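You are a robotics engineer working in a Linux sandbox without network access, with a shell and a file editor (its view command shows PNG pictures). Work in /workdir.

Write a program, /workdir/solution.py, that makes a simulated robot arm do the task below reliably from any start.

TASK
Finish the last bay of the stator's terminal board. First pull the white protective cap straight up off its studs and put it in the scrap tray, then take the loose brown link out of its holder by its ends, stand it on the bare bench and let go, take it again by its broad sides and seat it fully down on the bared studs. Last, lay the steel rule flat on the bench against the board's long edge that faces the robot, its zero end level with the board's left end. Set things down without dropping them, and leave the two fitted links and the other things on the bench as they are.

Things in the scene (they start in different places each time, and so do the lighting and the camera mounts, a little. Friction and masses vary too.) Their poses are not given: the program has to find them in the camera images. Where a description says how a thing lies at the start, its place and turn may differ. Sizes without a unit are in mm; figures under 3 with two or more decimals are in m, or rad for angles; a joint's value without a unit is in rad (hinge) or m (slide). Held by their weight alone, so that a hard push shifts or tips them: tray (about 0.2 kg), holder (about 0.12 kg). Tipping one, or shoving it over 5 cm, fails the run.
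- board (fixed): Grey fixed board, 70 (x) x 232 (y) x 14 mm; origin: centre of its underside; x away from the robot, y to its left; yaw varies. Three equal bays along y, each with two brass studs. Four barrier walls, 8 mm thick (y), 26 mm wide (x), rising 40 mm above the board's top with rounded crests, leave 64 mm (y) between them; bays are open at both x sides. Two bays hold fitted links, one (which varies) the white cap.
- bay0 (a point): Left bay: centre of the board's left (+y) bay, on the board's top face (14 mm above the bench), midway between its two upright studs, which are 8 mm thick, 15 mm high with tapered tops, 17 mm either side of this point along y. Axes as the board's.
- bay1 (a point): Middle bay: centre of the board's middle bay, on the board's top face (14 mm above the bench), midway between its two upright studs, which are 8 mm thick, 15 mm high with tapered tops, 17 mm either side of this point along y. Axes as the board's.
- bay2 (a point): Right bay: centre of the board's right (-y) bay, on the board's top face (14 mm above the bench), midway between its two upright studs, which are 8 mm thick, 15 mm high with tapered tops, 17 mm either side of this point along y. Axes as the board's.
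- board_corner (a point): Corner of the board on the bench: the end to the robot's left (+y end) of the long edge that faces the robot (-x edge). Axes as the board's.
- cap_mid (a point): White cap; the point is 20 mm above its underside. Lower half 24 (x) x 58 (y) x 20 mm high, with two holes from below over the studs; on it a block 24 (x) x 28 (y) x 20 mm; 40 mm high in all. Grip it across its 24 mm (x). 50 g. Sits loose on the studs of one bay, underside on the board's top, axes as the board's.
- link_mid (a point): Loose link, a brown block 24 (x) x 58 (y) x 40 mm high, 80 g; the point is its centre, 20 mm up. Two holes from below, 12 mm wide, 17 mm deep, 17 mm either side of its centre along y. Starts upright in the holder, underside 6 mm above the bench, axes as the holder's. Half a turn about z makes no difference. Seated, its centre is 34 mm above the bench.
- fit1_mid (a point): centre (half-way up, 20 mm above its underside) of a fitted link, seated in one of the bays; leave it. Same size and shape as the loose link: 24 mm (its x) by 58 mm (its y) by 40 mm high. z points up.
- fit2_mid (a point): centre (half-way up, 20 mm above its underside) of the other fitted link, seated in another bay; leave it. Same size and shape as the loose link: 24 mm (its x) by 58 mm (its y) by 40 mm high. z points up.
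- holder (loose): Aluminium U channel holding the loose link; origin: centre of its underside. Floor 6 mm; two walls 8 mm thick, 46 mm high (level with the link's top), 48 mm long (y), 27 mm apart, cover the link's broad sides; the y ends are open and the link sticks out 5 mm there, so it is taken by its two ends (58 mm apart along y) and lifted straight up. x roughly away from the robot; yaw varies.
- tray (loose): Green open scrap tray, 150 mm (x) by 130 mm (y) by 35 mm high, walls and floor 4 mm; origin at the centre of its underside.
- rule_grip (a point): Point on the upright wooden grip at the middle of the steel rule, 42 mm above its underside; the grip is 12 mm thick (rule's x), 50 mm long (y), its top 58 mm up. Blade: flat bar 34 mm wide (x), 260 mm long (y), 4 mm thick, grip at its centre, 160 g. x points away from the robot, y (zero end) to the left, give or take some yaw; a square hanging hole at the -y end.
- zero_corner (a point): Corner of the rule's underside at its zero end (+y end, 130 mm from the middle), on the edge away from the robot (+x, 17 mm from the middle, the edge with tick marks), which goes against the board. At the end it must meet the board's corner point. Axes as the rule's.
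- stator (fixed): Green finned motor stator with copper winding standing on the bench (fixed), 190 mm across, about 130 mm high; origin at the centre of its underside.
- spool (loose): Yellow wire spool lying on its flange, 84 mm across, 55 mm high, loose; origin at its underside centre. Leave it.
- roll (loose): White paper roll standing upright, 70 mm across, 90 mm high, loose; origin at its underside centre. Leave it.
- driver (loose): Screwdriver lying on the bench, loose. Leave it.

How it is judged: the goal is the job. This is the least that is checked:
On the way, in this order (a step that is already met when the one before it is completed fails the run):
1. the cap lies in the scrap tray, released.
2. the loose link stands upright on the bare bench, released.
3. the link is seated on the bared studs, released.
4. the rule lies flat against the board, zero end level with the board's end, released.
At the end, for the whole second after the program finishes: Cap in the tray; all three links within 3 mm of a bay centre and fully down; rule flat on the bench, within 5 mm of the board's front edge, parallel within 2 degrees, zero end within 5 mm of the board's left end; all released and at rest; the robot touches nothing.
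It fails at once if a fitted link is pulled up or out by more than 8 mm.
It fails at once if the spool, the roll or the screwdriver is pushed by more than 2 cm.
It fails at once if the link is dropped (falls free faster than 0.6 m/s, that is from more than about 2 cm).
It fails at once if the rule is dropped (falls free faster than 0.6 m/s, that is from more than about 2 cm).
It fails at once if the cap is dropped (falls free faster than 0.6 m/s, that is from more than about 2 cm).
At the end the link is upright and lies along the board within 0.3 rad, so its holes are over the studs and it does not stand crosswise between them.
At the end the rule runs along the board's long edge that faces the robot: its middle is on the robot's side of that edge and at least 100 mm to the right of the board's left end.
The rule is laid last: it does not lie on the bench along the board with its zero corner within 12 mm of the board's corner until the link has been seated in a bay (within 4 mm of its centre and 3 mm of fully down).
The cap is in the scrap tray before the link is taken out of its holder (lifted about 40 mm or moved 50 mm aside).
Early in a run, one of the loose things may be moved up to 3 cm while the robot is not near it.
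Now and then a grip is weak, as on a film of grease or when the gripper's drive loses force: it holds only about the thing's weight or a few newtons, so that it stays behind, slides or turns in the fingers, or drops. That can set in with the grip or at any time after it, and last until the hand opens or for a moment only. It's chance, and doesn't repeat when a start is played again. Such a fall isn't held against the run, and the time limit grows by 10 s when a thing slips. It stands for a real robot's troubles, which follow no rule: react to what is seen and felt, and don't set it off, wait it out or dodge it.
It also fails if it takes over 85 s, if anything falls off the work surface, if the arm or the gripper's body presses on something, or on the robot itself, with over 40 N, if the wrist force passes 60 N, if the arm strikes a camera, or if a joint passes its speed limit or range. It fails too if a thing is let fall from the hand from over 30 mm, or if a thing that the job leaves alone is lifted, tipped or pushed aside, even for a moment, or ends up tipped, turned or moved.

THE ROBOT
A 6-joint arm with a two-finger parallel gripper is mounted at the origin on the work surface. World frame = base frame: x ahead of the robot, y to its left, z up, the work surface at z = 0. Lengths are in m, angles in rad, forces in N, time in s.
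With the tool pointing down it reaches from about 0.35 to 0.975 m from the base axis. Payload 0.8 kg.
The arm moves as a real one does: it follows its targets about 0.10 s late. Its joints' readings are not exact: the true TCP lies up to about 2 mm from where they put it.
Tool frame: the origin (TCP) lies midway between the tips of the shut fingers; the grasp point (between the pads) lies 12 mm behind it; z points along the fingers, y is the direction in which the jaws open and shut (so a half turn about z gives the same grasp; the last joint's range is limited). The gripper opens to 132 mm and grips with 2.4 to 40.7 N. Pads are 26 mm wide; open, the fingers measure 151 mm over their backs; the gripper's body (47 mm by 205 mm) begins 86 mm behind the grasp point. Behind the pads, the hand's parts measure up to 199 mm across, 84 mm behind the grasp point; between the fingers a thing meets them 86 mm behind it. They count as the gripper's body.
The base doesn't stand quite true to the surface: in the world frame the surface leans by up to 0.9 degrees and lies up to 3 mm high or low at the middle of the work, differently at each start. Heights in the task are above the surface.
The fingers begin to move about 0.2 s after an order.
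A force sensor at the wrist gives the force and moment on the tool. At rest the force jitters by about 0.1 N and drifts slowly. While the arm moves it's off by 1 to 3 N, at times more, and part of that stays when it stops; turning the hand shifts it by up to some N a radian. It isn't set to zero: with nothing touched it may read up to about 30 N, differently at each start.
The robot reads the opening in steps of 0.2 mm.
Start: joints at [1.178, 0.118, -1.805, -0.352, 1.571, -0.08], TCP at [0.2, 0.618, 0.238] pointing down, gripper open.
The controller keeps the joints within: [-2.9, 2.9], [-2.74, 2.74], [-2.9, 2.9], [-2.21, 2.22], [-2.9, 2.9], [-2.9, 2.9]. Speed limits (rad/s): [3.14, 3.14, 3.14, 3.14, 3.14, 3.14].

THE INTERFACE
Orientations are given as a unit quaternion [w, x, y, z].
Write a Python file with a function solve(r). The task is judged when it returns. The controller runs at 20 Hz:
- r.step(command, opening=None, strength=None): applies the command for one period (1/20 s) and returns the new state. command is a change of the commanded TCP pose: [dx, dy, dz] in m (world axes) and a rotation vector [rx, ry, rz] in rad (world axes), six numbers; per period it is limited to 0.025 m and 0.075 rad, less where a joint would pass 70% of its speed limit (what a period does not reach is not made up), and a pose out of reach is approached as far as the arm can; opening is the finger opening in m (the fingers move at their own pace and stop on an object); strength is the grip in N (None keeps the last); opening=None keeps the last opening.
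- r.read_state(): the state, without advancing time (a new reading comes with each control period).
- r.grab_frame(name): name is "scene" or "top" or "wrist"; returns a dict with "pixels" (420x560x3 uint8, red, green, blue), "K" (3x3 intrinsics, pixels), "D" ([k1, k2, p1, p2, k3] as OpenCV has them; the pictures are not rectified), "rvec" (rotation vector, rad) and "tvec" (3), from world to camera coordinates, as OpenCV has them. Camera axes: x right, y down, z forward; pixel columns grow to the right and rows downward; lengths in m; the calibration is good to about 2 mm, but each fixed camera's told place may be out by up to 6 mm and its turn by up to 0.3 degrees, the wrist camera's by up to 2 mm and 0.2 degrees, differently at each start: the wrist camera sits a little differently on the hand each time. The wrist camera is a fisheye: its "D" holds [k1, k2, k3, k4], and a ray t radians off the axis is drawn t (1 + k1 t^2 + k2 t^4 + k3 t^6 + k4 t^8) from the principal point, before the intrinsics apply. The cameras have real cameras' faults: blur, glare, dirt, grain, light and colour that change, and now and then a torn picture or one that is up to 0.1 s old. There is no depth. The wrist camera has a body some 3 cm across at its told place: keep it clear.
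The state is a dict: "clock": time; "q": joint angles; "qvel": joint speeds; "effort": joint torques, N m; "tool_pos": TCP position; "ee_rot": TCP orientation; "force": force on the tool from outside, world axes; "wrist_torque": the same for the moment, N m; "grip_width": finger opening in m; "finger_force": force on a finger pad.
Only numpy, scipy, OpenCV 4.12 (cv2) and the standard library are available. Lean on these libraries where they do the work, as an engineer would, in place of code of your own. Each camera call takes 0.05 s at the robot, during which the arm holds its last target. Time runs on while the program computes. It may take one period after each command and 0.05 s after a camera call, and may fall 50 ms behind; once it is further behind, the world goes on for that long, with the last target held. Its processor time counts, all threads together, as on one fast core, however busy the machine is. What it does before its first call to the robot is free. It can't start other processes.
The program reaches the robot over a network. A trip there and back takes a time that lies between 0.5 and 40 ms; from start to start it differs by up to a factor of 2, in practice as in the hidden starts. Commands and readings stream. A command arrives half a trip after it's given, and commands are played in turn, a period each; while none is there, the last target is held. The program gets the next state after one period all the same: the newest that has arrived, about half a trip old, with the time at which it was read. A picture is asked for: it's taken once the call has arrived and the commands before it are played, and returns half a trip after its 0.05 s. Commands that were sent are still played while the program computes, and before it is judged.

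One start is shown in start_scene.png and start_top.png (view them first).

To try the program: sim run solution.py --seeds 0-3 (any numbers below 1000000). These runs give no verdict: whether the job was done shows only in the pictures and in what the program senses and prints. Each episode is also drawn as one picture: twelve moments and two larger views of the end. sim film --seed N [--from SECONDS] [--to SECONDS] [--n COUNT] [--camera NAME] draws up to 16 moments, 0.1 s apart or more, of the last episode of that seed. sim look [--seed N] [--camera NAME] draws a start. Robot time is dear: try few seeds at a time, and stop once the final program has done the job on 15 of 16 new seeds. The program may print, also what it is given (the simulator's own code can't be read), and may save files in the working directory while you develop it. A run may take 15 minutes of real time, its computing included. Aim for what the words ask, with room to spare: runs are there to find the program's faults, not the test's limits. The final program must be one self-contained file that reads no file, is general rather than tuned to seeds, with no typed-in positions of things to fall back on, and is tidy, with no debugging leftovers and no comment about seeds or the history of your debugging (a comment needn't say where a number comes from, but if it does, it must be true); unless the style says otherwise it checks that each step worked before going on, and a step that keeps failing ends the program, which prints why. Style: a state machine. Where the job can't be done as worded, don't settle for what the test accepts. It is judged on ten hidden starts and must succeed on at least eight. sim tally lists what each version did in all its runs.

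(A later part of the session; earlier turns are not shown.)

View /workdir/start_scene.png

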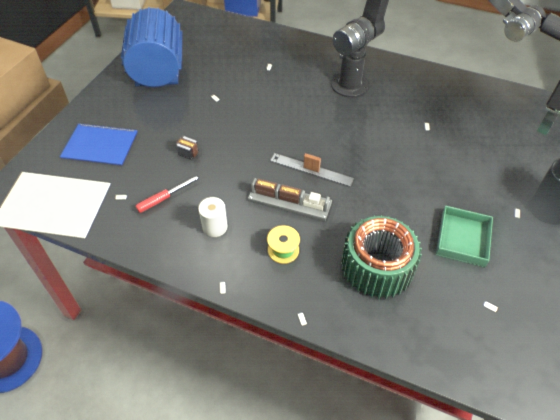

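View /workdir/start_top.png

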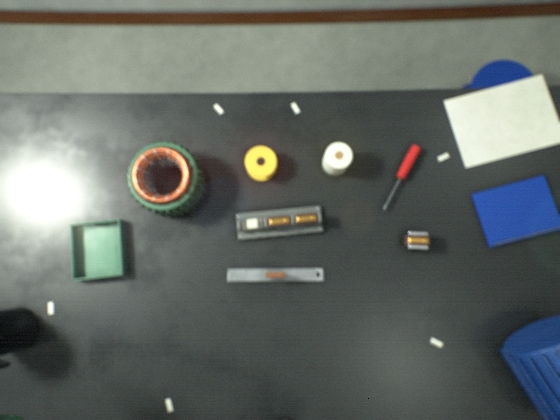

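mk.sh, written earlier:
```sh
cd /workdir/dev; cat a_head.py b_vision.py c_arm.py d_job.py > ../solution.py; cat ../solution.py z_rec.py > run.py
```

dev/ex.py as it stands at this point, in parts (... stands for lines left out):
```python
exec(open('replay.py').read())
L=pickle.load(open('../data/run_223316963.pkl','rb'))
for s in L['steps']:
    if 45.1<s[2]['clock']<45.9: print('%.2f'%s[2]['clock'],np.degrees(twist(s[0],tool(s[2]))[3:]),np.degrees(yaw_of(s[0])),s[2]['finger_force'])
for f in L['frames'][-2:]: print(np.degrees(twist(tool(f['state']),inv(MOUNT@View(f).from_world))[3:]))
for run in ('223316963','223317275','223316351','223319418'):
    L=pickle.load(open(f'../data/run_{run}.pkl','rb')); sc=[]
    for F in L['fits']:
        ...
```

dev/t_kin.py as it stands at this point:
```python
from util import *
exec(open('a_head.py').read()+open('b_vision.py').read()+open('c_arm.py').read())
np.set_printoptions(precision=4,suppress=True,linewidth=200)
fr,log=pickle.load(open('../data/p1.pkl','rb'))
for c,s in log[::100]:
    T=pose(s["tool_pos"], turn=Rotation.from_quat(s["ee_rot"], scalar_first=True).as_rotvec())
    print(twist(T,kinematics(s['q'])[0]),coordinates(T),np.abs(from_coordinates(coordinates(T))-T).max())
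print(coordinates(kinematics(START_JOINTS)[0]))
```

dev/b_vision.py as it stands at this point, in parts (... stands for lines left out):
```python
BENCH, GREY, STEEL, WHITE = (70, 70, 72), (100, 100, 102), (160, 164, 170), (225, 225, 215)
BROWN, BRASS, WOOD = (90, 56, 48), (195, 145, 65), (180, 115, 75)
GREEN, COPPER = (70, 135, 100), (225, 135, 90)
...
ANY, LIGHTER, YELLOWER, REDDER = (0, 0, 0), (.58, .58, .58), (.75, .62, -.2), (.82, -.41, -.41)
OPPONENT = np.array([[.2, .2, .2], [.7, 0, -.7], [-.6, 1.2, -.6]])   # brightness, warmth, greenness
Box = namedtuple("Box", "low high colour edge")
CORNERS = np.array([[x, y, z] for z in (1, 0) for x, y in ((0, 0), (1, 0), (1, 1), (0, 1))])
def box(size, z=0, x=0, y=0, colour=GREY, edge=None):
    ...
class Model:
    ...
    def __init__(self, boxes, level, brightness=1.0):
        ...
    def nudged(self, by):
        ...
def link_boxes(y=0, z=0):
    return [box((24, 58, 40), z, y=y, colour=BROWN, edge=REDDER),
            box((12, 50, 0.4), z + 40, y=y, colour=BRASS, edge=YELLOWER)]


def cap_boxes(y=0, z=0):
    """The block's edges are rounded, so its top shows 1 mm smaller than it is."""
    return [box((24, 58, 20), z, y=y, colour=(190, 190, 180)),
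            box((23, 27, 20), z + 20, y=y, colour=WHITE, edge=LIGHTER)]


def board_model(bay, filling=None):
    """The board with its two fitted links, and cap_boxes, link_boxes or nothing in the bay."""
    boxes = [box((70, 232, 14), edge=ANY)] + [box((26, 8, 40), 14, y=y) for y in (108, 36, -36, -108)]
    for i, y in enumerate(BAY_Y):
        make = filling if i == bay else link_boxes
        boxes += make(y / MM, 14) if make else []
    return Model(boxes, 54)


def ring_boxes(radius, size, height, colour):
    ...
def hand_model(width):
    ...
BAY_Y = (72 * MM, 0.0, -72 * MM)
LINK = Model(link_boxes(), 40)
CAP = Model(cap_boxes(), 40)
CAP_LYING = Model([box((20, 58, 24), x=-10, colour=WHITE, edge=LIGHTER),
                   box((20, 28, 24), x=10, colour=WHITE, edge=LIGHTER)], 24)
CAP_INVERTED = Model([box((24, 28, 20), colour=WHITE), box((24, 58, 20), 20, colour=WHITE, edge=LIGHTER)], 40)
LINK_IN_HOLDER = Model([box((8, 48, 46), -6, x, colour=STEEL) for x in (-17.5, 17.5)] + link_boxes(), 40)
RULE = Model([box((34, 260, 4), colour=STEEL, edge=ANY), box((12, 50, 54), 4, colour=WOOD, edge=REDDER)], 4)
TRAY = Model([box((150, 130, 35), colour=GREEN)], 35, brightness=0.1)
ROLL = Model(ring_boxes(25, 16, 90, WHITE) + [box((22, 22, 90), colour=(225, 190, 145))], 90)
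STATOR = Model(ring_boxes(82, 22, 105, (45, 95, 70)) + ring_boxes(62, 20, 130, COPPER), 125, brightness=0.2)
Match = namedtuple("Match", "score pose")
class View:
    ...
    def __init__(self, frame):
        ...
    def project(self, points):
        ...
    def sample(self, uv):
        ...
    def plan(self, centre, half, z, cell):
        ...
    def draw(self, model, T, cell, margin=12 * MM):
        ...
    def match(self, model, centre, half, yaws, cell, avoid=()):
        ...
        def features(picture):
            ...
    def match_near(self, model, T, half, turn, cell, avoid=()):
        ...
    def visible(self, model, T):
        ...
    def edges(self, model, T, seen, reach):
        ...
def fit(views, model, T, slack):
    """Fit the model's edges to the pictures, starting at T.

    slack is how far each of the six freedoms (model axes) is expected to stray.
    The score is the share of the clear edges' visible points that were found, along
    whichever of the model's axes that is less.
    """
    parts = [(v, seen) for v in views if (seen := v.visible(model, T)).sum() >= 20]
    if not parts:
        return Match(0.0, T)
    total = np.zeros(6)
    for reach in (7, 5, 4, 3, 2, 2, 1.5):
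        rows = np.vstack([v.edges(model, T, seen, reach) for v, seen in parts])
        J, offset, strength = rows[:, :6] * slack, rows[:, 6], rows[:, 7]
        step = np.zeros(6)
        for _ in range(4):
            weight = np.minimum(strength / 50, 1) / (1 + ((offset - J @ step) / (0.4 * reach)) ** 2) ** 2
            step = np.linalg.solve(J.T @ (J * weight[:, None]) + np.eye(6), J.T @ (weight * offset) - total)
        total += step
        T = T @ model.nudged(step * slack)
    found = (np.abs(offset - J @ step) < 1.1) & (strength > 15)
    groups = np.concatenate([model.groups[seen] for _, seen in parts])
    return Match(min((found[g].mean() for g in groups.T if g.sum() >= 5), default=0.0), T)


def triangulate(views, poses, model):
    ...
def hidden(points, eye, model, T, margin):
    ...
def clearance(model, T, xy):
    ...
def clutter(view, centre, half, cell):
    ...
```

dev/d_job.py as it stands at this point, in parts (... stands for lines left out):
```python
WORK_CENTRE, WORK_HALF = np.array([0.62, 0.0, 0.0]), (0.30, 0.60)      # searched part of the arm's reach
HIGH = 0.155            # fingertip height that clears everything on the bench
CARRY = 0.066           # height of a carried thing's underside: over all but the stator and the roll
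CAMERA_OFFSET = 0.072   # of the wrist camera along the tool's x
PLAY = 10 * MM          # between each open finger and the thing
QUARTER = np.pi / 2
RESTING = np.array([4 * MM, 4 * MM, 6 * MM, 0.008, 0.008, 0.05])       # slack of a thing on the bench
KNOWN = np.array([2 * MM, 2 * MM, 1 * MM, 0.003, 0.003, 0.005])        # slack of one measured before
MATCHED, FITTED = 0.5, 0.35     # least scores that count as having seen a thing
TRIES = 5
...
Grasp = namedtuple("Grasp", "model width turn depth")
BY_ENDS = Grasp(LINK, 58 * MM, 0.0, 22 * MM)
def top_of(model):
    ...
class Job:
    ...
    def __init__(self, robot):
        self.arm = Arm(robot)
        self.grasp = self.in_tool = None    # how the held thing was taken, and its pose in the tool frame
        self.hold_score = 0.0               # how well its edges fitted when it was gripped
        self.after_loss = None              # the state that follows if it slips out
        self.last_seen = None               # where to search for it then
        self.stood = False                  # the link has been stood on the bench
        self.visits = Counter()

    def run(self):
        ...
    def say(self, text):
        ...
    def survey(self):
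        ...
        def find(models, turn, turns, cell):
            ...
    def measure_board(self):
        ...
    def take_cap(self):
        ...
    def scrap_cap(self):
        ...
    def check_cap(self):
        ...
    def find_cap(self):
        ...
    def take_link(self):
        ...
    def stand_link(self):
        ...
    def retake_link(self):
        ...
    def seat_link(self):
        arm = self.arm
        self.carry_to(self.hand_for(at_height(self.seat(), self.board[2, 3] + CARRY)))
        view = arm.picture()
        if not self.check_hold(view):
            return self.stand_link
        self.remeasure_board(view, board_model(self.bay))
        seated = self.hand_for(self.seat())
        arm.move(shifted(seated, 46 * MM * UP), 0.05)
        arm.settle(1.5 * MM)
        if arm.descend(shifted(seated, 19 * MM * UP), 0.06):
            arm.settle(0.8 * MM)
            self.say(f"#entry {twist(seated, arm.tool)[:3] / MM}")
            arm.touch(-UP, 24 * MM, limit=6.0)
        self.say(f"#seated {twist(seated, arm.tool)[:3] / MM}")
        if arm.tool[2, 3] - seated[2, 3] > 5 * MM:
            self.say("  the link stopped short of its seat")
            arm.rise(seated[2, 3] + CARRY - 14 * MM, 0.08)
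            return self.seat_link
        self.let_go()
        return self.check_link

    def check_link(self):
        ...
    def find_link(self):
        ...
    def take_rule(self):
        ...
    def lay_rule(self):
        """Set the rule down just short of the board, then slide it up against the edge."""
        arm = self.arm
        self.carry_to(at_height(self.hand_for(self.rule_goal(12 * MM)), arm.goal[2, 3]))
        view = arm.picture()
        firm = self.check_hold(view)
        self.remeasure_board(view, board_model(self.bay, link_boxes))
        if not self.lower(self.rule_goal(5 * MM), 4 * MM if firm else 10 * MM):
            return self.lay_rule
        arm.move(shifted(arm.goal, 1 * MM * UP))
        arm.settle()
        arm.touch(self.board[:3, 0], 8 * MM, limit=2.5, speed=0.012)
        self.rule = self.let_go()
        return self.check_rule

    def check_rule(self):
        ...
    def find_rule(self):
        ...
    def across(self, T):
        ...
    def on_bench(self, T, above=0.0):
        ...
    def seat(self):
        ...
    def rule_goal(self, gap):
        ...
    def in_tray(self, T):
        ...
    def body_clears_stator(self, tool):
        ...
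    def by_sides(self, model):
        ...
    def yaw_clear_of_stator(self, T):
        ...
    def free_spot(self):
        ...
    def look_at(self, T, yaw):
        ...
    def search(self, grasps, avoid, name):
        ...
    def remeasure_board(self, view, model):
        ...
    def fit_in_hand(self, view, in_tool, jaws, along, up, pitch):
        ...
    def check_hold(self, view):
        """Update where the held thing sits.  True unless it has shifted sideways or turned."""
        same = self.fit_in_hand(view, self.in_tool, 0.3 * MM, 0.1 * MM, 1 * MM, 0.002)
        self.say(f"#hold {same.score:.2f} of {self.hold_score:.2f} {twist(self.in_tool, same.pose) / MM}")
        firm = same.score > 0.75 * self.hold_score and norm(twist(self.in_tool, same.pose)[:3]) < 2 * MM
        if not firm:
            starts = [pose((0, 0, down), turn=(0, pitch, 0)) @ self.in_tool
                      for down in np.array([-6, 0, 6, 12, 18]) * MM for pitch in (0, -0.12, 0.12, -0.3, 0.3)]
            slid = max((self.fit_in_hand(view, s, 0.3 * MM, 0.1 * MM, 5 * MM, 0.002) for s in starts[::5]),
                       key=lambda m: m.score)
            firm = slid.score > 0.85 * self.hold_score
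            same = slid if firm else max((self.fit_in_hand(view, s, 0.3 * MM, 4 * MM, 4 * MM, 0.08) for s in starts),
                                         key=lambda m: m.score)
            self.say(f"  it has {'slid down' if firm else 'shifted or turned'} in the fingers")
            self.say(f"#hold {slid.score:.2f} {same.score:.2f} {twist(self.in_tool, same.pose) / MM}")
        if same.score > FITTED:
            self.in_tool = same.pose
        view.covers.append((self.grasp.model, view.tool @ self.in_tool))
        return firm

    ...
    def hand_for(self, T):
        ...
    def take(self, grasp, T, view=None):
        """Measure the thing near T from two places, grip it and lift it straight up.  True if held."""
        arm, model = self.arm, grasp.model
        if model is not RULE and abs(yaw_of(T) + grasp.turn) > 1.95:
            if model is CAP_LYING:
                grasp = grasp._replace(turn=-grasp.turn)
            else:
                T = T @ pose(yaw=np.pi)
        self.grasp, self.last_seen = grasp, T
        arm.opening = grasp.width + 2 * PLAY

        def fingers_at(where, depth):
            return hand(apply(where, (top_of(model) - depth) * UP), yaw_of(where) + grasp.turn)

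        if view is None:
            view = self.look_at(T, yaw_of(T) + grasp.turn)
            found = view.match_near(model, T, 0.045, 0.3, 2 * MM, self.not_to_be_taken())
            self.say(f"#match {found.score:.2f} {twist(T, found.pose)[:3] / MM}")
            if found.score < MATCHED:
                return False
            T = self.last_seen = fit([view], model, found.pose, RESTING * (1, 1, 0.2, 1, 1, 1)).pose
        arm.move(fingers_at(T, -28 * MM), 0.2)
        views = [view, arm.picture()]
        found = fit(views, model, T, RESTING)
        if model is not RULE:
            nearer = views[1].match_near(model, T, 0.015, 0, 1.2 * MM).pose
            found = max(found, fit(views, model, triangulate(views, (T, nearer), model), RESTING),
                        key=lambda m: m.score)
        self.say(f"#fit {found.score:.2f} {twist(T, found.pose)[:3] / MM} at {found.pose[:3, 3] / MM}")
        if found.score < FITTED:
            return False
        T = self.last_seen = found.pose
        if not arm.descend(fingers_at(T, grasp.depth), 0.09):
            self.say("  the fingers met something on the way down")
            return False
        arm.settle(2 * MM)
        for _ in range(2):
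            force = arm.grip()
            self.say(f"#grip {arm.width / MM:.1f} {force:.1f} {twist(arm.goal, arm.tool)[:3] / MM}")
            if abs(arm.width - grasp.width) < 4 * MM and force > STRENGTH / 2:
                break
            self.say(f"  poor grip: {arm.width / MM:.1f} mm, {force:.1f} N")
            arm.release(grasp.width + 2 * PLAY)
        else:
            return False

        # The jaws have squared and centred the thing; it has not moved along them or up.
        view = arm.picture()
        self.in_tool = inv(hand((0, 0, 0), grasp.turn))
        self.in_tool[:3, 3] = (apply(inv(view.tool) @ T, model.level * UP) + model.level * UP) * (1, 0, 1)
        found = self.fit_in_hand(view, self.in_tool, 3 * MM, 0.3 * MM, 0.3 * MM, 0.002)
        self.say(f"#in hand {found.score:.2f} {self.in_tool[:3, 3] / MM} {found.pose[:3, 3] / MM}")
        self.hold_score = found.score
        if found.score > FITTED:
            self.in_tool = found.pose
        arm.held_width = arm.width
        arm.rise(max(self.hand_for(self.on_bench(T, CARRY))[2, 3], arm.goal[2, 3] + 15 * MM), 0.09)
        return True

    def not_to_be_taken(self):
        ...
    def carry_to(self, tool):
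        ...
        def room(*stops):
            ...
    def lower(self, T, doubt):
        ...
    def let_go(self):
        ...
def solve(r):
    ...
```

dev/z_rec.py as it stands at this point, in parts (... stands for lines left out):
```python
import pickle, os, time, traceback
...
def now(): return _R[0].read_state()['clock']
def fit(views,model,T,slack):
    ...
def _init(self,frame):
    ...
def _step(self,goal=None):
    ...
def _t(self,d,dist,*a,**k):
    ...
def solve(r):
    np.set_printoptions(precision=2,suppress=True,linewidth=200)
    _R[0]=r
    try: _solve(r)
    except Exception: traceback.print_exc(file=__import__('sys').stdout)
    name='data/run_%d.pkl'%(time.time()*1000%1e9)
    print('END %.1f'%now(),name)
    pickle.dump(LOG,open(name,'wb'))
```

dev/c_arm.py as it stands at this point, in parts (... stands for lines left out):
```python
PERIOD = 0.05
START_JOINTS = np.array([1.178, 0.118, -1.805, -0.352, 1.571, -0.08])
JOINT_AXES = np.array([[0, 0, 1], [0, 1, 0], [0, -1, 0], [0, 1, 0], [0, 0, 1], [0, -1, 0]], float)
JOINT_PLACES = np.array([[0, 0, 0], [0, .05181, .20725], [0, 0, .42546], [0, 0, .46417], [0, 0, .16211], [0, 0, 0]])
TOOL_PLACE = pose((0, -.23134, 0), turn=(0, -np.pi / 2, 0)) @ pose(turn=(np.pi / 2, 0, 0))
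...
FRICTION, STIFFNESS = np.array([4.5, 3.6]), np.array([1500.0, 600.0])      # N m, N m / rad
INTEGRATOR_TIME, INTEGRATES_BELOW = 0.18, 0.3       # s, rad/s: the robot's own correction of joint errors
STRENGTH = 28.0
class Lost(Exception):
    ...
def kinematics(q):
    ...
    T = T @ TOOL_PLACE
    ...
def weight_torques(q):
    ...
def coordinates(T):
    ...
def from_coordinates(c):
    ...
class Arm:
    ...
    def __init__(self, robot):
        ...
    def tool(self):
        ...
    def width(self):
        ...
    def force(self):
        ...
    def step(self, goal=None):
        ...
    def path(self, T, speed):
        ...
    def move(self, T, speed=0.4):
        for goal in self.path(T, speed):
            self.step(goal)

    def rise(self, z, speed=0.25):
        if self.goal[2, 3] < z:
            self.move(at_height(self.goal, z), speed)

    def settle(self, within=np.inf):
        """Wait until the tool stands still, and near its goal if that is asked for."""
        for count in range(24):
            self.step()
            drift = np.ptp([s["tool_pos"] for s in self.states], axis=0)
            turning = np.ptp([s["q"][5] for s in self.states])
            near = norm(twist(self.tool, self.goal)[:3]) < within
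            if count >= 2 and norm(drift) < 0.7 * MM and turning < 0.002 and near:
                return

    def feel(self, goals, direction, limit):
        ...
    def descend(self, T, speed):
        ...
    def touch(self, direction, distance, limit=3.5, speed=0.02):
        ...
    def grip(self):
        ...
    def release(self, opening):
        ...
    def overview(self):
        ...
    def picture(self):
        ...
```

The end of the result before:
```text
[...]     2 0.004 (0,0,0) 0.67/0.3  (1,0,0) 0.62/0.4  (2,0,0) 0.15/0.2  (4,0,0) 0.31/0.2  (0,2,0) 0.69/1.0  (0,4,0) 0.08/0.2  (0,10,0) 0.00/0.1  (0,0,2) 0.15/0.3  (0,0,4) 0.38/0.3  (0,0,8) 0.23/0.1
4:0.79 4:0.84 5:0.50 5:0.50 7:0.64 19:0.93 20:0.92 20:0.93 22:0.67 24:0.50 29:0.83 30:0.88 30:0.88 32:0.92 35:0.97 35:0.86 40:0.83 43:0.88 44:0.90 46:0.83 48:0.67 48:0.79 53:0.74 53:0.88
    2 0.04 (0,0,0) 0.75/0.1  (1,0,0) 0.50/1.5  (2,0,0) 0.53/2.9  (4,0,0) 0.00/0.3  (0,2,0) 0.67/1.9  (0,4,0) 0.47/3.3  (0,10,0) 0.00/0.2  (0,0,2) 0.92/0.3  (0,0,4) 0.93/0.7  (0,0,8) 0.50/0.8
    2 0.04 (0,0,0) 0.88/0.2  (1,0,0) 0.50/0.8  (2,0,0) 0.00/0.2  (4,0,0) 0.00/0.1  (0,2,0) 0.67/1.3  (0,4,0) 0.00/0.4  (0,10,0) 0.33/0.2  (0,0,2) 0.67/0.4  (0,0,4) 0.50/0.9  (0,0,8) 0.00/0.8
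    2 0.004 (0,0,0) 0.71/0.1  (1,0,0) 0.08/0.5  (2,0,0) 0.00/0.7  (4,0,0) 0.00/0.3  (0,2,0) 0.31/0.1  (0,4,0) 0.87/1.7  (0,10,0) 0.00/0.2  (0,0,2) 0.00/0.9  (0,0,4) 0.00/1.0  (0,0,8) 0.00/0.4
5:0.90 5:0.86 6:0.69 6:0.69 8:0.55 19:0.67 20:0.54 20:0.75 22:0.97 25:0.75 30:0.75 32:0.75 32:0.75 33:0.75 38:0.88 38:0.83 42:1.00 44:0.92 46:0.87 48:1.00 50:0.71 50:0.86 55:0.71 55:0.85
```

```bash
cd /workdir/dev; cat > ex.py <<'E'
exec(open('replay.py').read())
L=pickle.load(open('../data/run_223316963.pkl','rb'))
F=[F for F in L['fits'] if abs(F['t']-45.6)<.2][-1]; i=F['views'][0]; v=V(L,i); m=M(F)
r=fit([v],m,F['T0'],RESTING); print(r.score,twist(F['T0'],r.pose)*1e3)
t=[]
for T in (F['T0'],F['T']):
    im=cv2.resize(L['frames'][i]['pixels'],None,fx=4,fy=4,interpolation=cv2.INTER_CUBIC)
    for p in v.project(apply(T,m.points))[F['seen'][0]]: cv2.circle(im,tuple(np.round(((p+.5)*4-.5)*16).astype(int)),12,(0,255,0),-1,cv2.LINE_AA,4)
    t.append(im[200:1300,1000:1700])
save('m.png',np.hstack(t))
runs=[pickle.load(open(f'../data/run_{r}.pkl','rb')) for r in ('223316963','223317275','223316351','223319418','223015350')]
for ln,th in ((50,.4),(49.4,.4),(49,.4),(50,1.0),(49.4,1.0)):
  m=Model([box((24,58,40),colour=BROWN,edge=REDDER),box((12,ln,th),40,edge=YELLOWER)],40); out=[]
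  for L in runs:
    last=None
    for F in L['fits']:
        if len(F['views'])==2 and np.allclose(F['boxes'][-1][2],BRASS) and F['views']!=last:
            last=F['views']; vs=[V(L,i) for i in F['views']]; r=fit(vs,m,F['T'],RESTING); o=[]
            for v in vs:
                seen=v.visible(m,r.pose); e=v.edges(m,r.pose,seen,2.5)
                for a in ((1,0),(-1,0),(0,1),(0,-1)):
                    o.append(np.median(e[(m.change[seen][:,0]==.75)&(np.round(m.along[seen][:,:2])==a).all(1),6]))
            out.append(o+[r.score])
  print(ln,th,np.mean(out,0)); 
  if ln==50 and th==.4: print(np.array(out))
E
python3 ex.py
```

View /workdir/pics/m.png

```text
0.6774193548387096 [ 1.48 -0.14  0.01  2.60  3.09 20.13]
50 0.4 [-0.23  0.31  0.01  0.10  0.39 -0.15  0.07  0.07  0.81]
[[-0.42  0.32  0.12  0.16  0.47 -0.05  0.12  0.14  0.92]
 [-0.31 -0.27 -0.32  0.52 -0.33 -0.32  0.34 -0.05  0.62]
 [-0.91  0.98 -0.02 -0.04  0.06 -0.01  0.06  0.05  0.75]
 [-0.38 -0.06 -0.58  0.60 -0.14 -0.83  0.17 -0.11  0.89]
 [-0.13  0.49 -0.08 -0.17  0.86 -0.06  0.03  0.04  0.93]
 [ 0.00  0.37  0.43 -0.07  0.38  0.11 -0.09  0.11  0.92]
 [-0.42  0.75  0.02  0.15  0.65 -0.10  0.06  0.08  0.75]
 [ 0.08 -0.27  0.45 -0.12  0.03 -0.10 -0.14  0.32  0.83]
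 [ 0.00  0.48  0.14 -0.04  0.99 -0.09  0.05  0.06  0.83]
 [ 0.20  0.35 -0.09  0.05  0.93  0.01  0.12  0.12  0.67]]
49.4 0.4 [-0.53  0.11  0.04  0.09 -0.02 -0.37  0.10  0.07  0.83]
49 0.4 [-0.69 -0.09  0.04  0.08 -0.17 -0.67  0.11  0.08  0.78]
50 1.0 [-0.22  0.34  0.01  0.10  0.41 -0.12  0.07  0.10  0.79]
49.4 1.0 [-0.51  0.12  0.04  0.09  0.04 -0.38  0.08  0.11  0.84]
```

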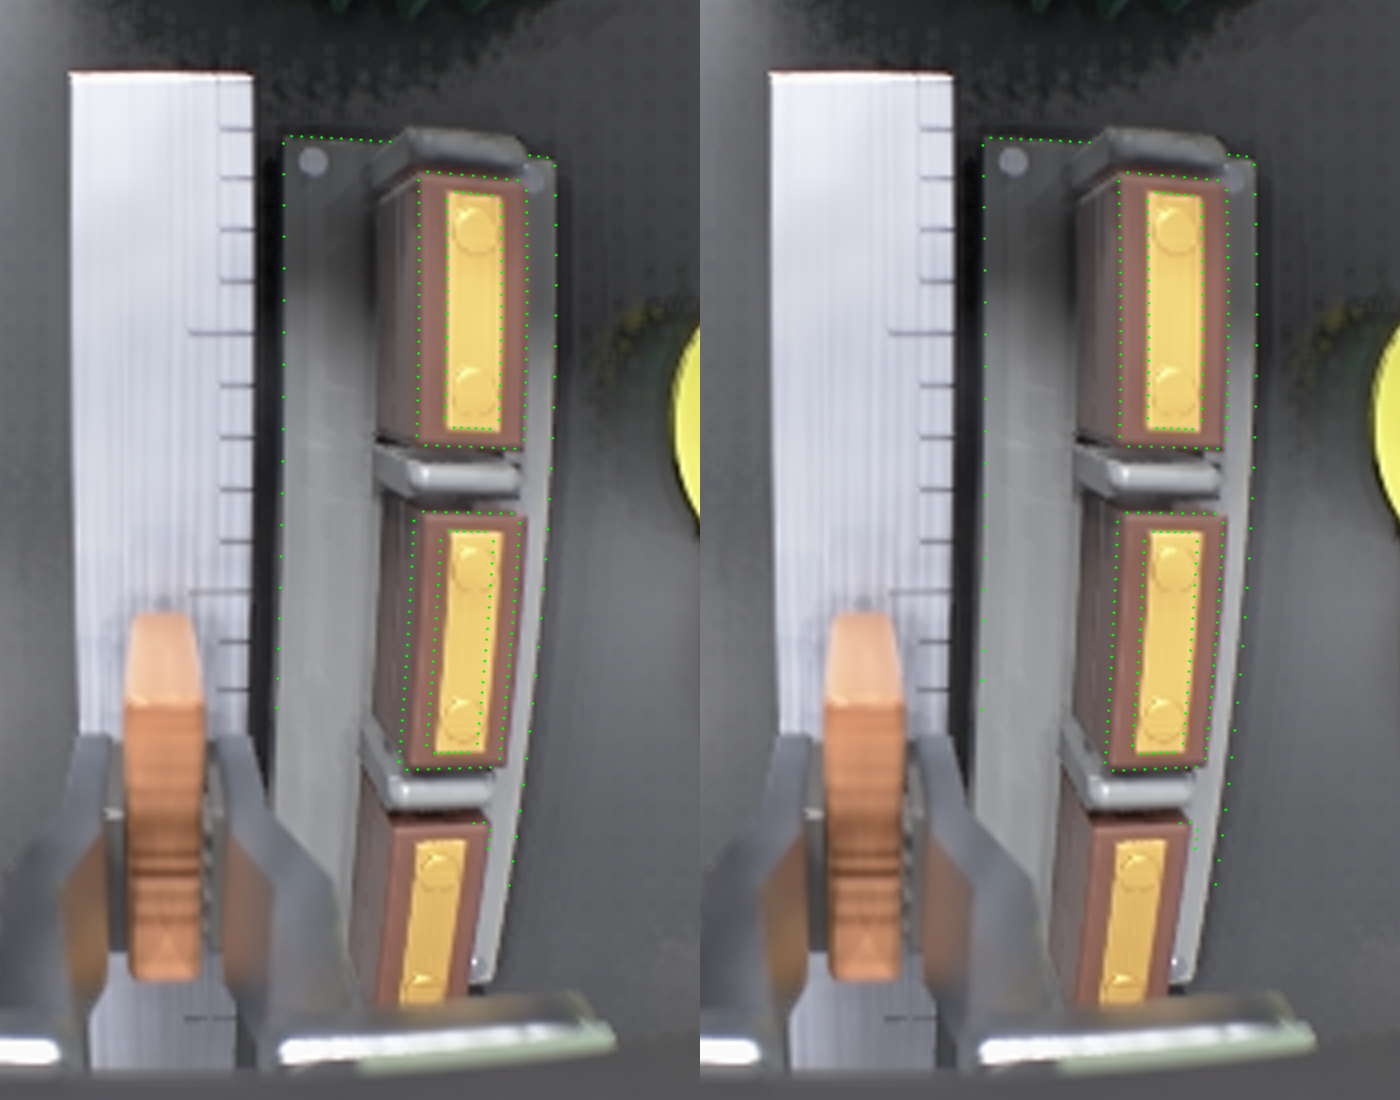

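```bash
cd /workdir/dev; python3 - <<'E'
s=open('b_vision.py').read()
s=s.replace("< 1.1) & (strength > 15)","< 1.5) & (strength > 22)").replace("(7, 5, 4, 3, 2, 2, 1.5)","(7, 5, 4, 3, 2.5, 2, 2)")
s=s.replace("box((12, 50, 0.4)","box((12, 49.7, 0.4)")
s=s.replace('''def board_model(bay, filling=None):
    """The board with its two fitted links, and cap_boxes, link_boxes or nothing in the bay."""''','''def board_model(bay, filling=None):
    """The board with its two fitted links, and cap_boxes, link_boxes or nothing in the bay.

    What is in that bay has play on the studs, so its edges are not fitted.
    """''')
s=s.replace('''        make = filling if i == bay else link_boxes
        boxes += make(y / MM, 14) if make else []
''','''        if i != bay:
            boxes += link_boxes(y / MM, 14)
        elif filling:
            boxes += [b._replace(edge=None) for b in filling(y / MM, 14)]
''')
open('b_vision.py','w').write(s)
s=open('d_job.py').read()
s=s.replace('''            arm.rise(seated[2, 3] + CARRY - 14 * MM, 0.08)
            return self.seat_link
        self.let_go()
''','''            arm.rise(seated[2, 3] + CARRY - 14 * MM, 0.08)
            return self.seat_link if self.visits["seat_link"] % 2 else self.stand_link
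        self.ease_off()
        self.say(f"#eased {twist(seated, arm.tool)[:3] / MM}")
        self.let_go()
''')
s=s.replace('''        arm.move(shifted(arm.goal, 1 * MM * UP))
        arm.settle()
        arm.touch(self.board''','''        arm.touch(self.board''')
s=s.replace('''            return False
        return True

    def let_go''','''            return False
        self.ease_off()
        return True

    def ease_off(self):
        """Take the pressure off after touching down: it has bent the arm outwards."""
        self.arm.move(at_height(self.arm.goal, self.arm.tool[2, 3] + 0.5 * MM))
        self.arm.settle(1 * MM)

    def let_go''')
s=s.replace('''        self.hold_score = 0.0               # how well its edges fitted when it was gripped
''','').replace('''        self.hold_score = found.score
''','').replace(" of {self.hold_score:.2f}","")
s=s.replace("firm = same.score > 0.75 * self.hold_score and","firm = same.score > 0.55 and").replace("slid.score > 0.85 * self.hold_score","slid.score > 0.8")
open('d_job.py','w').write(s)
s=open('z_rec.py').read()
s=s.replace("    print('END","    ff=[(s[2]['clock'],s[2]['finger_force']) for k,s in enumerate(LOG['steps'][2:-6],2) if s[2]['finger_force']<24 and LOG['steps'][k-1][2]['finger_force']>=24 and abs(LOG['steps'][k+2][2]['grip_width']-LOG['steps'][k-1][2]['grip_width'])<.002]; print('dips',np.array(ff).ravel())\n    print('END")
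open('z_rec.py','w').write(s)
E
sh mk.sh; cd ..; sim run dev/run.py --seeds 14-21 > data/o1.txt; grep -vE "#find|#spot|#match|#grip|#in hand|  (survey|measure_board|take_cap|scrap_cap|check_cap|take_link|stand_link|retake_link|seat_link|check_link|take_rule|lay_rule|check_rule)$|printed|drawn" data/o1.txt | cut -c1-150
```

```text
seed 14: ran (56.97 s, 0.53 s of it while the program computed)
  peaks (forces smoothed over 0.04 s; joint_speed as a share of its limit): {'wrist_N': 9.41, 'joint_speed': 0.45}
      3.7 s  #board 0.79 0.89 [688.98 -74.67  -1.18  -7.1   -5.43  99.48]
      5.4 s  #fit 0.95 [-0.33  0.27 -0.44] at [688.57 -74.3   12.38]
     11.3 s  #tray 0.69 [-4.   -4.   -5.78]
        touch True moved 11.5 of 23.0 peak 6.8 z 17.7
     14.9 s  #cap in tray 0.86
     20.1 s  #fit 0.95 [-0.04  0.57  0.61] at [ 431.73 -421.69    6.05]
     24.5 s  #hold 0.89 [-0.01  0.05  0.04 -0.03  0.12  1.23]
        touch True moved 6.9 of 15.0 peak 6.8 z 18.8
     31.6 s  #fit 0.89 [-0.31 -0.02 -0.43] at [ 526.56 -294.52   -0.61]
     36.4 s  #hold 0.89 [ 0.    0.01  0.53  0.01 -0.09  0.03]
     36.4 s  #board 0.79 [-0.6   0.03  0.3 ] 0.01
     38.0 s  #entry [ 0.07  0.2  19.29]
        touch False moved 19.8 of 24.0 peak 5.4 z 32.8
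     39.2 s  #seated [ 1.8  -0.11 -0.55]
     40.8 s  #eased [ 1.82 -0.11 -0.58]
     42.1 s  #link 0.87 [ 1.89 -0.35  0.02]
     46.0 s  #fit 0.85 [-0.44  0.2  -0.28] at [534.28 -53.41  -2.54]
     50.0 s  #hold 0.90 [ 0.01  0.06 -0.77  0.38  0.27 -0.54]
     50.0 s  #board 0.81 [ 0.09 -0.58 -0.2 ] 0.02
        touch True moved 7.2 of 15.0 peak 7.7 z 32.4
        touch True moved 4.7 of 8.0 peak 7.9 z 32.6
     55.5 s  #board 0.94 [ 0.67  0.01 -0.26] -0.02
     55.5 s    gap 0.2 mm, zero end -0.3 mm, +0.06 degrees
    Done.
    dips []
    END 55.6 data/run_223489767.pkl
seed 15: ran (58.17 s, 0.71 s of it while the program computed)
  peaks (forces smoothed over 0.04 s; joint_speed as a share of its limit): {'wrist_N': 9.02, 'joint_speed': 0.49}
      3.9 s  #board 0.73 0.92 [ 663.47  115.22   -2.41    7.03   -2.69 -145.58]
      5.3 s  #fit 0.81 [-0.44  0.3  -0.62] at [662.98 115.43  10.97]
      8.0 s  #detour
     11.1 s  #tray 0.66 [-12.  -28.   -1.1]
        touch True moved 10.5 of 23.0 peak 6.6 z 23.2
     15.4 s  #cap in tray 0.62
     21.0 s  #fit 0.88 [-0.26  0.5  -1.84] at [ 403.84 -373.1    -2.47]
     25.1 s  #hold 0.92 [-0.01 -0.01 -0.32  0.05 -0.   -1.54]
        touch True moved 8.9 of 15.0 peak 6.3 z 11.6
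     32.0 s  #fit 0.93 [-0.4   0.12 -0.52] at [ 511.25 -302.81   -7.48]
     37.2 s  #hold 0.67 [-0.    0.01  0.07  0.   -0.08  2.12]
     37.2 s  #board 0.99 [-0.71  0.22  0.6 ] 0.05
     38.7 s  #entry [ 0.03  0.23 19.27]
        touch False moved 20.1 of 24.0 peak 4.9 z 31.4
     39.9 s  #seated [ 1.48  0.34 -0.86]
     41.5 s  #eased [ 1.5   0.33 -0.88]
     42.8 s  #link 0.87 [ 1.51  1.22 -0.  ]
     47.0 s  #fit 0.93 [-0.43  0.17  0.24] at [481.47 -75.2   -3.42]
     51.5 s  #hold 0.00 [-0.   -0.19  0.44 -0.28 -0.11 -2.  ]
     51.5 s    it has slid down in the fingers
     51.5 s  #hold 0.97 0.97 [ 0.   -0.14  6.96 -0.26  0.06  1.23]
     51.5 s  #board 0.88 [-0.   -0.46  0.  ] -0.13
        touch True moved 4.3 of 15.0 peak 6.7 z 42.4
        touch True moved 4.7 of 8.0 peak 7.6 z 42.5
     56.7 s  #board 0.79 [ 1.03 -0.33 -1.08] 0.06
     56.7 s    gap 0.3 mm, zero end +0.0 mm, +0.12 degrees
    Done.
    dips [48.64 18.49]
    END 56.8 data/run_223503682.pkl
seed 16: ran (63.97 s, 0.6 s of it while the program computed)
  peaks (forces smoothed over 0.04 s; joint_speed as a share of its limit): {'wrist_N': 11.73, 'joint_speed': 0.56}
      3.6 s  #board 0.81 0.89 [667.17 -84.55   1.88  -3.9    3.68 -54.25]
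      5.0 s  #fit 0.89 [ 0.3   0.51 -0.19] at [671.43 -12.09  15.4 ]
      7.6 s  #detour
     10.8 s  #tray 0.59 [ 0.   32.    0.98]
        touch True moved 12.9 of 23.0 peak 7.2 z 22.9
     15.3 s  #cap in tray 0.69
     20.8 s  #fit 0.92 [-0.31  0.71  0.93] at [ 519.12 -435.77   10.94]
     24.9 s  #hold 0.97 [-0.01  0.06 -0.12 -0.01  0.01  0.44]
        touch True moved 8.4 of 15.0 peak 7.5 z 21.6
     31.4 s  #fit 0.96 [ 0.21 -0.03  1.88] at [ 429.53 -346.02    5.26]
     36.8 s  #hold 0.92 [ 0.   -0.03  0.07  0.01 -0.09  0.8 ]
     36.8 s  #board 0.97 [0.1  0.3  0.53] 0.02
     38.5 s  #entry [ 0.05  0.24 19.27]
        touch False moved 19.1 of 24.0 peak 8.5 z 36.2
     39.7 s  #seated [2.2  0.12 0.16]
     41.2 s  #eased [2.2  0.11 0.17]
     42.6 s  #link 0.97 [2.07 0.4  0.12]
     45.9 s  #fit 0.96 [ 0.16 -0.    0.02] at [ 489.11 -135.88    2.93]
     48.2 s    it slipped out of the fingers
     48.6 s  find_rule
     50.6 s  #search 0.84 0 [ 487.63 -135.29    3.2 ] 4
     52.4 s  #fit 0.92 [ 0.18 -0.11 -0.02] at [ 487.5  -134.88    2.81]
     56.8 s  #hold 0.87 [ 0.03 -0.04 -0.2  -0.17  0.29  0.47]
     56.8 s  #board 0.80 [ 0.71 -0.84 -0.23] 0.04
        touch True moved 7.6 of 15.0 peak 6.0 z 36.6
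        touch True moved 4.7 of 8.0 peak 7.8 z 36.6
     62.5 s  #board 0.86 [-0.54  0.23  0.16] -0.03
     62.5 s    gap -0.1 mm, zero end -0.0 mm, +0.01 degrees
    Done.
    dips [24.72 12.75 47.59 16.74]
    END 62.6 data/run_223506716.pkl
seed 17: ran (54.83 s, 0.63 s of it while the program computed)
  peaks (forces smoothed over 0.04 s; joint_speed as a share of its limit): {'wrist_N': 10.61, 'joint_speed': 0.46}
      4.1 s  #board 0.84 0.88 [684.84 -49.69   0.15   8.39  -5.49 -48.83]
      5.9 s  #fit 0.92 [-0.56  1.32  1.83] at [ 680.68 -120.39   15.37]
     11.3 s  #tray 0.59 [ 8.  -8.   2.8]
        touch True moved 7.5 of 23.0 peak 6.9 z 30.4
     15.2 s  #cap in tray 0.85
     20.0 s  #fit 0.96 [0.04 1.05 0.22] at [ 476.93 -298.65    3.22]
     24.0 s  #hold 0.84 [ 0.06 -0.07  3.32  0.    0.15  0.92]
     24.0 s    it has slid down in the fingers
     24.0 s  #hold 0.84 0.84 [ 0.   -0.04  3.7  -0.03  0.11  1.91]
        touch True moved 7.0 of 15.0 peak 6.8 z 20.9
     30.6 s  #fit 0.99 [-0.85  0.07 -0.82] at [ 595.57 -258.29   -2.68]
     34.8 s  #hold 1.00 [-0.    0.    0.1   0.   -0.11  1.26]
     34.8 s  #board 0.90 [-0.74 -0.05 -0.05] 0.01
     36.2 s  #entry [ 0.04 -0.02 19.28]
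        touch False moved 19.8 of 24.0 peak 5.1 z 32.8
     37.4 s  #seated [ 1.56 -0.43 -0.53]
     39.0 s  #eased [ 1.6  -0.44 -0.55]
     40.3 s  #link 0.67 [ 1.9   0.35 -0.03]
     44.0 s  #fit 0.92 [-0.56  0.43  1.37] at [507.68 -50.83   0.49]
     48.0 s  #hold 0.87 [ 0.01  0.09 -0.18  0.03  0.17 -0.86]
     48.0 s  #board 0.90 [-0.66 -0.51  0.56] -0.05
        touch True moved 7.2 of 15.0 peak 6.3 z 34.7
        touch True moved 4.7 of 8.0 peak 9.1 z 35.0
     53.4 s  #board 0.96 [ 0.95  0.18 -0.04] -0.11
     53.4 s    gap -0.2 mm, zero end -0.2 mm, +0.08 degrees
    Done.
    dips [22.72  9.28]
    END 53.4 data/run_223484389.pkl
seed 18: ran (55.18 s, 0.53 s of it while the program computed)
  peaks (forces smoothed over 0.04 s; joint_speed as a share of its limit): {'wrist_N': 19.4, 'joint_speed': 0.46}
      3.3 s  #board 0.84 0.88 [ 535.31  135.11    0.56   -0.5   -12.2  -135.54]
      4.8 s  #fit 0.90 [-0.22  0.6   0.46] at [525.19  64.38  14.99]
      9.9 s  #tray 0.59 [-8.   -8.   -0.62]
        touch True moved 9.9 of 23.0 peak 6.7 z 24.4
     14.0 s  #cap in tray 0.84
     19.6 s  #fit 0.92 [-0.    0.43 -0.98] at [ 511.48 -378.79    5.73]
     23.7 s  #hold 0.58 [-0.01 -0.03 -0.1   0.    0.12  0.83]
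        touch True moved 7.8 of 15.0 peak 8.5 z 17.6
     30.3 s  #fit 0.88 [-0.49  0.14 -0.67] at [ 382.44 -289.73   -1.98]
     35.3 s  #hold 0.58 [-0.01  0.03  0.    0.   -0.07 -1.21]
     35.3 s  #board 0.95 [-0.79 -0.21  0.3 ] 0.00
     37.0 s  #entry [ 0.15  0.08 19.36]
        touch True moved 19.8 of 24.0 peak 18.2 z 34.2
     38.2 s  #seated [ 1.72 -0.03 -0.47]
     38.6 s  #eased [ 0.83 -0.3  -0.35]
     39.9 s  #link 0.74 [ 0.6   0.06 -0.03]
     43.7 s  #fit 0.94 [-0.37  0.39  0.44] at [ 514.3  -143.8     0.48]
     48.4 s  #hold 0.96 [ 0.    0.02 -0.07  0.08  0.03  0.76]
     48.4 s  #board 0.89 [-0.41 -0.46 -0.03] -0.13
        touch True moved 7.0 of 15.0 peak 7.3 z 34.9
        touch True moved 4.4 of 8.0 peak 7.6 z 35.1
     53.8 s  #board 0.92 [ 0.87  0.09 -0.17] 0.04
     53.8 s    gap 0.0 mm, zero end +0.5 mm, +0.10 degrees
    Done.
    dips []
    END 53.8 data/run_223536958.pkl
seed 19: ran (52.88 s, 0.54 s of it while the program computed)
  peaks (forces smoothed over 0.04 s; joint_speed as a share of its limit): {'wrist_N': 19.72, 'joint_speed': 0.46}
      3.6 s  #board 0.86 0.91 [ 516.49  -51.38   -3.15    3.73   -7.76 -142.09]
      5.1 s  #fit 0.89 [0.22 0.28 0.09] at [526.8   20.12  11.24]
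     10.0 s  #tray 0.66 [12.   -4.   -1.74]
        touch True moved 9.7 of 23.0 peak 6.0 z 23.3
     14.1 s  #cap in tray 0.73
     19.3 s  #fit 0.99 [0.51 0.34 0.04] at [ 379.84 -421.89    0.63]
     23.6 s  #hold 0.74 [ 0.01  0.02  0.14 -0.   -0.03 -0.36]
        touch True moved 7.1 of 15.0 peak 5.0 z 15.0
     30.2 s  #fit 0.88 [ 0.23 -0.33 -0.53] at [ 470.67 -312.19   -4.19]
     35.0 s  #hold 0.84 [ 0.03 -0.05  1.8   0.   -0.03 -1.04]
     35.0 s  #board 0.80 [ 0.36  0.31 -0.32] -0.00
     36.4 s  #entry [ 0.17 -0.01 19.38]
        touch True moved 16.6 of 24.0 peak 18.7 z 35.2
     37.5 s  #seated [ 1.92 -0.63  2.82]
     38.2 s  #eased [-0.16 -0.85  3.12]
     39.5 s  #link 1.00 [-0.19  0.45  0.12]
     42.2 s  #fit 0.89 [ 0.28 -0.16  0.17] at [395.01 -84.55  -4.16]
     46.4 s  #hold 0.77 [-0.01 -0.11  0.78 -0.3  -0.31  0.83]
     46.4 s  #board 0.91 [ 0.92 -0.92 -0.1 ] 0.00
        touch True moved 8.4 of 15.0 peak 5.9 z 30.4
        touch True moved 4.6 of 8.0 peak 4.1 z 29.8
     51.5 s  #board 0.88 [-0.41 -0.05 -0.14] -0.01
     51.5 s    gap 0.1 mm, zero end -0.5 mm, -0.00 degrees
    Done.
    dips [34.84 20.99]
    END 51.5 data/run_223542051.pkl
seed 20: ran (57.04 s, 0.5 s of it while the program computed)
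  peaks (forces smoothed over 0.04 s; joint_speed as a share of its limit): {'wrist_N': 14.99, 'joint_speed': 0.45}
      3.7 s  #board 0.86 0.88 [608.46 -99.16  -0.26 -14.53  -8.09  -0.85]
      5.3 s  #fit 0.78 [-0.21  0.25 -0.75] at [608.14 -98.71  12.99]
      7.9 s  #detour
     11.8 s  #tray 0.68 [-32.    -4.    -9.39]
        touch True moved 9.6 of 23.0 peak 7.0 z 15.7
     16.4 s  #cap in tray 0.86
     21.6 s  #fit 0.86 [-0.08  0.25 -0.21] at [ 543.92 -320.14    8.42]
     25.8 s  #hold 0.83 [ 0.01  0.01  0.1  -0.06  0.03  2.71]
        touch True moved 7.8 of 15.0 peak 9.0 z 20.6
     32.7 s  #fit 0.99 [-0.4   0.06 -0.24] at [ 381.32 -378.2     1.34]
     37.5 s  #hold 0.83 [-0.   -0.02  0.33 -0.   -0.14 -0.4 ]
     37.5 s  #board 0.96 [-0.56  0.36  0.37] 0.00
     39.0 s  #entry [ 0.15  0.21 19.37]
        touch True moved 19.4 of 24.0 peak 13.7 z 34.2
     40.2 s  #seated [ 1.8   0.02 -0.06]
     40.7 s  #eased [0.82 0.19 0.04]
     42.0 s  #link 0.50 [ 0.41  0.08 -0.08]
     46.0 s  #fit 0.95 [-0.2   0.7   0.04] at [ 463.86 -159.57   -0.25]
     50.5 s  #hold 0.96 [ 0.02 -0.   -0.33  0.07  0.28  0.15]
     50.5 s  #board 0.96 [ 0.16 -0.42  0.03] -0.04
        touch True moved 7.3 of 15.0 peak 4.7 z 34.2
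        touch True moved 4.5 of 8.0 peak 6.8 z 34.4
     55.6 s  #board 0.96 [ 0.37 -0.27 -0.02] 0.06
     55.6 s    gap -0.1 mm, zero end -0.5 mm, -0.05 degrees
    Done.
    dips []
    END 55.7 data/run_223556568.pkl
seed 21: ran (61.58 s, 0.57 s of it while the program computed)
  peaks (forces smoothed over 0.04 s; joint_speed as a share of its limit): {'wrist_N': 13.57, 'joint_speed': 0.46}
      3.5 s  #board 0.74 0.86 [ 572.73  120.56   -0.25  -10.75    6.96 -130.53]
      4.9 s  #fit 0.97 [-0.36  0.38  0.3 ] at [563.1   49.7   14.86]
      9.9 s  #tray 0.60 [ 0.   -4.   -1.91]
        touch True moved 9.0 of 23.0 peak 5.6 z 24.0
     13.4 s  #cap in tray 0.80
     18.7 s  #fit 0.93 [0.15 0.51 0.46] at [ 357.86 -410.71   13.19]
     23.0 s  #hold 0.95 [-0.    0.15 -0.17 -0.08  0.01  2.14]
        touch True moved 6.7 of 15.0 peak 7.1 z 24.1
     30.3 s  #fit 0.96 [-0.7   0.16 -0.39] at [ 428.54 -257.15    5.01]
     32.8 s    it slipped out of the fingers
     33.3 s  find_link
     35.3 s  #search 0.95 0 [ 434.19 -255.94    4.72] -8
     38.1 s  #fit 0.89 [-0.45  0.09  0.16] at [ 433.74 -256.53    4.93]
     42.9 s  #hold 0.89 [-0.01  0.   -0.22  0.01 -0.24  0.89]
     42.9 s  #board 0.85 [-0.67 -0.21 -0.15] -0.02
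     44.3 s  #entry [ 0.13  0.33 19.37]
        touch True moved 18.7 of 24.0 peak 13.2 z 34.7
     45.5 s  #seated [ 2.08 -0.04  0.71]
     45.9 s  #eased [ 0.61 -0.39  0.79]
     47.3 s  #link 0.84 [ 0.11 -1.25  0.04]
     50.8 s  #fit 0.87 [-0.67  0.34  0.97] at [436.26 122.8    2.68]
     54.8 s  #hold 0.92 [ 0.01  0.03  0.44 -0.02  0.01  0.19]
     54.8 s  #board 0.82 [-0.41 -0.33  0.65] -0.05
        touch True moved 7.4 of 15.0 peak 7.4 z 36.1
        touch True moved 4.5 of 8.0 peak 8.9 z 35.8
     60.1 s  #board 0.92 [ 0.86  0.12 -0.19] 0.06
     60.1 s    gap -0.2 mm, zero end +0.2 mm, -0.01 degrees
    Done.
    dips [32.23  6.75]
    END 60.2 data/run_223570265.pkl
8 run
```

```bash
cd /workdir/dev; python3 - <<'E'
s=open('d_job.py').read()
s=s.replace('''            arm.touch(-UP, 24 * MM, limit=6.0)
''','''            arm.touch(-UP, 25 * MM, limit=2.5)
            if arm.tool[2, 3] - seated[2, 3] > 2 * MM:      # rubbing on a stud: let its taper guide the link
                arm.touch(-UP, arm.tool[2, 3] - seated[2, 3] + 4 * MM, limit=6.0)
''')
s=s.replace('''self.arm.tool[2, 3] + 0.5 * MM))
        self.arm.settle(1 * MM)''','''self.arm.tool[2, 3] + 0.8 * MM))
        self.arm.settle(1 * MM, patience=12)''')
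open('d_job.py','w').write(s)
s=open('c_arm.py').read()
s=s.replace("def settle(self, within=np.inf):","def settle(self, within=np.inf, patience=24):").replace("for count in range(24):","for count in range(patience):")
open('c_arm.py','w').write(s)
E
cat > z_inj.py <<'E'

# ---- development fault injection: open the fingers briefly, DELAY s after the n-th grip
_grip=Arm.grip
_J={'n':0,'at':None,'left':0,'state':None,'done':set()}
_say=Job.say
def _s(self,text):
    if not text.startswith((' ','#')):
        _J['state']=text
        if text==STOP: raise Failure('test over')
    _say(self,text)
Job.say=_s
def _g(self):
    f=_grip(self); k=_J['state']
    if k in INJECT and k not in _J['done']: _J['at']=now()+INJECT[k]; _J['done'].add(k)
    return f
Arm.grip=_g
_st2=Arm.step
def _step2(self,goal=None):
    if _J['at'] and now()>_J['at']: _J['at']=None; _J['left']=3; print('INJECT',now(),self.tool[:3,3]*1e3)
    keep=self.opening
    if _J['left'] and self.held_width: self.opening=self.held_width+.003
    _J['left']=max(0,_J['left']-1)
    try: _st2(self,goal)
    finally: self.opening=keep
Arm.step=_step2
E
cat > inj.sh <<'E'
# usage: inj.sh seeds "{...}" stopstate tag
cd /workdir/dev; (cat run.py; echo "INJECT=$2; STOP='$3'"; cat z_inj.py) > run_$4.py; cd ..; sim run dev/run_$4.py --seeds $1 > data/o_$4.txt
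E
cat > flt.sh <<'E'
cat "$@" | grep -vE "#find|#spot|#grip|#in hand|#board|#entry|touch |  (survey|measure_board|check_cap|check_link|check_rule)$|printed" | cut -c1-150 | sed 's/peaks (forces.*limit)//'
E
sh mk.sh; sh inj.sh 22 "{'take_cap':1.7,'take_link':1.4}" seat_link a; sh inj.sh 23 "{'take_cap':0.6,'retake_link':1.9}" take_rule b;  sh inj.sh 24 "{'take_link':0.8,'take_rule':1.6}" none c; sh inj.sh 25 "{'take_cap':1.1,'retake_link':3.0}" take_rule d; sh flt.sh ../data/o_[abcd].txt
```

```text
seed 22: ran (46.88 s, 0.83 s of it while the program computed)
  : {'wrist_N': 4.94, 'joint_speed': 0.47}
      3.7 s  take_cap
      5.5 s  #fit 0.88 [-0.41  0.41 -0.84] at [704.8  -41.62   8.61]
      9.0 s  scrap_cap
      9.0 s  #detour
    INJECT 9.6417 [639.1  -15.67  81.87]
     10.1 s    it slipped out of the fingers
     10.6 s  find_cap
     12.8 s  #search 0.77 2 [517.02   1.53  -4.14] -176
     12.8 s  take_cap
     15.8 s  #match 0.74 [-2.  2.  0.]
     17.4 s  #fit 0.77 [-0.05  0.02  0.87] at [514.85   4.01  -3.2 ]
     19.5 s    it slipped out of the fingers
     20.1 s  find_cap
     22.2 s  #search 0.77 2 [512.77   4.55  -4.11] -176
     22.2 s  take_cap
     23.0 s  #match 0.75 [0. 0. 0.]
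     24.4 s  #fit 0.75 [-0.01  0.06  0.94] at [512.89   4.11  -3.08]
     27.1 s  scrap_cap
     27.1 s  #detour
     30.2 s  #tray 0.53 [-4.    4.   -4.56]
     34.1 s  #cap in tray 0.79
     34.1 s  take_link
     37.9 s  #match 0.92 [2. 4. 0.]
     39.2 s  #fit 0.92 [0.09 0.47 2.94] at [ 510.93 -321.14    5.47]
     41.8 s  stand_link
    INJECT 42.075 [ 509.59 -320.17   82.02]
     42.5 s    it slipped out of the fingers
     43.1 s  find_link
     45.1 s  #search 0.44 0 [ 452.73 -290.51   -3.73] -23
     45.5 s  #search 0.45 0 [ 452.74 -290.5    -3.73] -23
    Stopped: the link is not to be found in a way it could be taken.
    dips [18.9  15.74]
    END 45.6 data/run_223649181.pkl
seed 22 drawn, picture: /workdir/pics/film_18_22.png
1 run
seed 23: ran (31.69 s, 2.07 s of it while the program computed)
  : {'wrist_N': 2.12, 'joint_speed': 0.52}
    Stopped: step 'survey' did not work in 5 tries.
    dips []
    END 30.4 data/run_223674852.pkl
seed 23 drawn, picture: /workdir/pics/film_19_23.png
1 run
seed 24: ran (18.33 s, 0.82 s of it while the program computed)
  : {'wrist_N': 6.04, 'joint_speed': 0.31}
      3.5 s  take_cap
      5.0 s  #fit 0.38 [ 0.69 -0.85  1.27] at [534.17 154.51  16.  ]
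      7.6 s  scrap_cap
      9.4 s  #tray 0.66 [ 28.  -16.    1.9]
     13.6 s  #cap in tray 0.45
     13.6 s  find_cap
     16.2 s  #search 0.59 0 [461.45 308.7    2.09] -90
     16.8 s  #search 0.58 2 [461.47 300.94   2.09] -90
    Stopped: the cap is not to be found in a way it could be taken.
    dips []
    END 17.0 data/run_223689442.pkl
seed 24 drawn, picture: /workdir/pics/film_20_24.png
1 run
seed 25: ran (33.12 s, 1.38 s of it while the program computed)
  : {'wrist_N': 35.25, 'joint_speed': 0.3}
      4.0 s  take_cap
      5.9 s  #fit 0.93 [-0.08  0.27 -0.67] at [ 677.42 -141.54   11.61]
      8.6 s  scrap_cap
      8.6 s  #detour
    INJECT 8.55 [ 678.1  -141.34   83.66]
      9.0 s    it slipped out of the fingers
      9.5 s  find_cap
     11.6 s  #search 0.82 0 [ 732.46 -142.95   -1.59] 0
     11.6 s  take_cap
     12.8 s  #match 0.76 [-2.  2.  0.]
     14.1 s  #fit 0.11 [-0.05 -0.06 -2.85] at [ 729.96 -141.67   -4.53]
     14.1 s  find_cap
     16.2 s  #search 0.86 2 [ 737.61 -141.5    -2.35] -4
     16.2 s  take_cap
     17.0 s  #match 0.83 [0. 0. 0.]
     18.3 s  #fit 0.61 [-0.65  0.14  3.32] at [ 738.62 -141.93    0.91]
     18.9 s    the fingers met something on the way down
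     18.9 s  find_cap
     21.2 s  #search 0.77 0 [ 732.33 -141.93   -2.46] -8
     21.2 s  take_cap
     22.1 s  #match 0.80 [0. 0. 0.]
     24.2 s  #fit 0.11 [ 0.14 -0.91  5.94] at [ 731.83 -142.38    3.44]
     24.2 s  find_cap
     26.4 s  #search 0.77 0 [ 733.13 -141.66   12.63] 4
     26.4 s  take_cap
     27.4 s  #match 0.80 [0. 0. 0.]
     29.7 s  #fit 0.14 [ -0.74   0.68 -11.29] at [ 731.76 -142.53    1.34]
     29.7 s  find_cap
     31.6 s  #search 0.78 0 [ 732.51 -141.77   12.62] -4
    Stopped: step 'take_cap' did not work in 5 tries.
    dips []
    END 31.8 data/run_223719812.pkl
seed 25 drawn, picture: /workdir/pics/film_21_25.png
1 run
```

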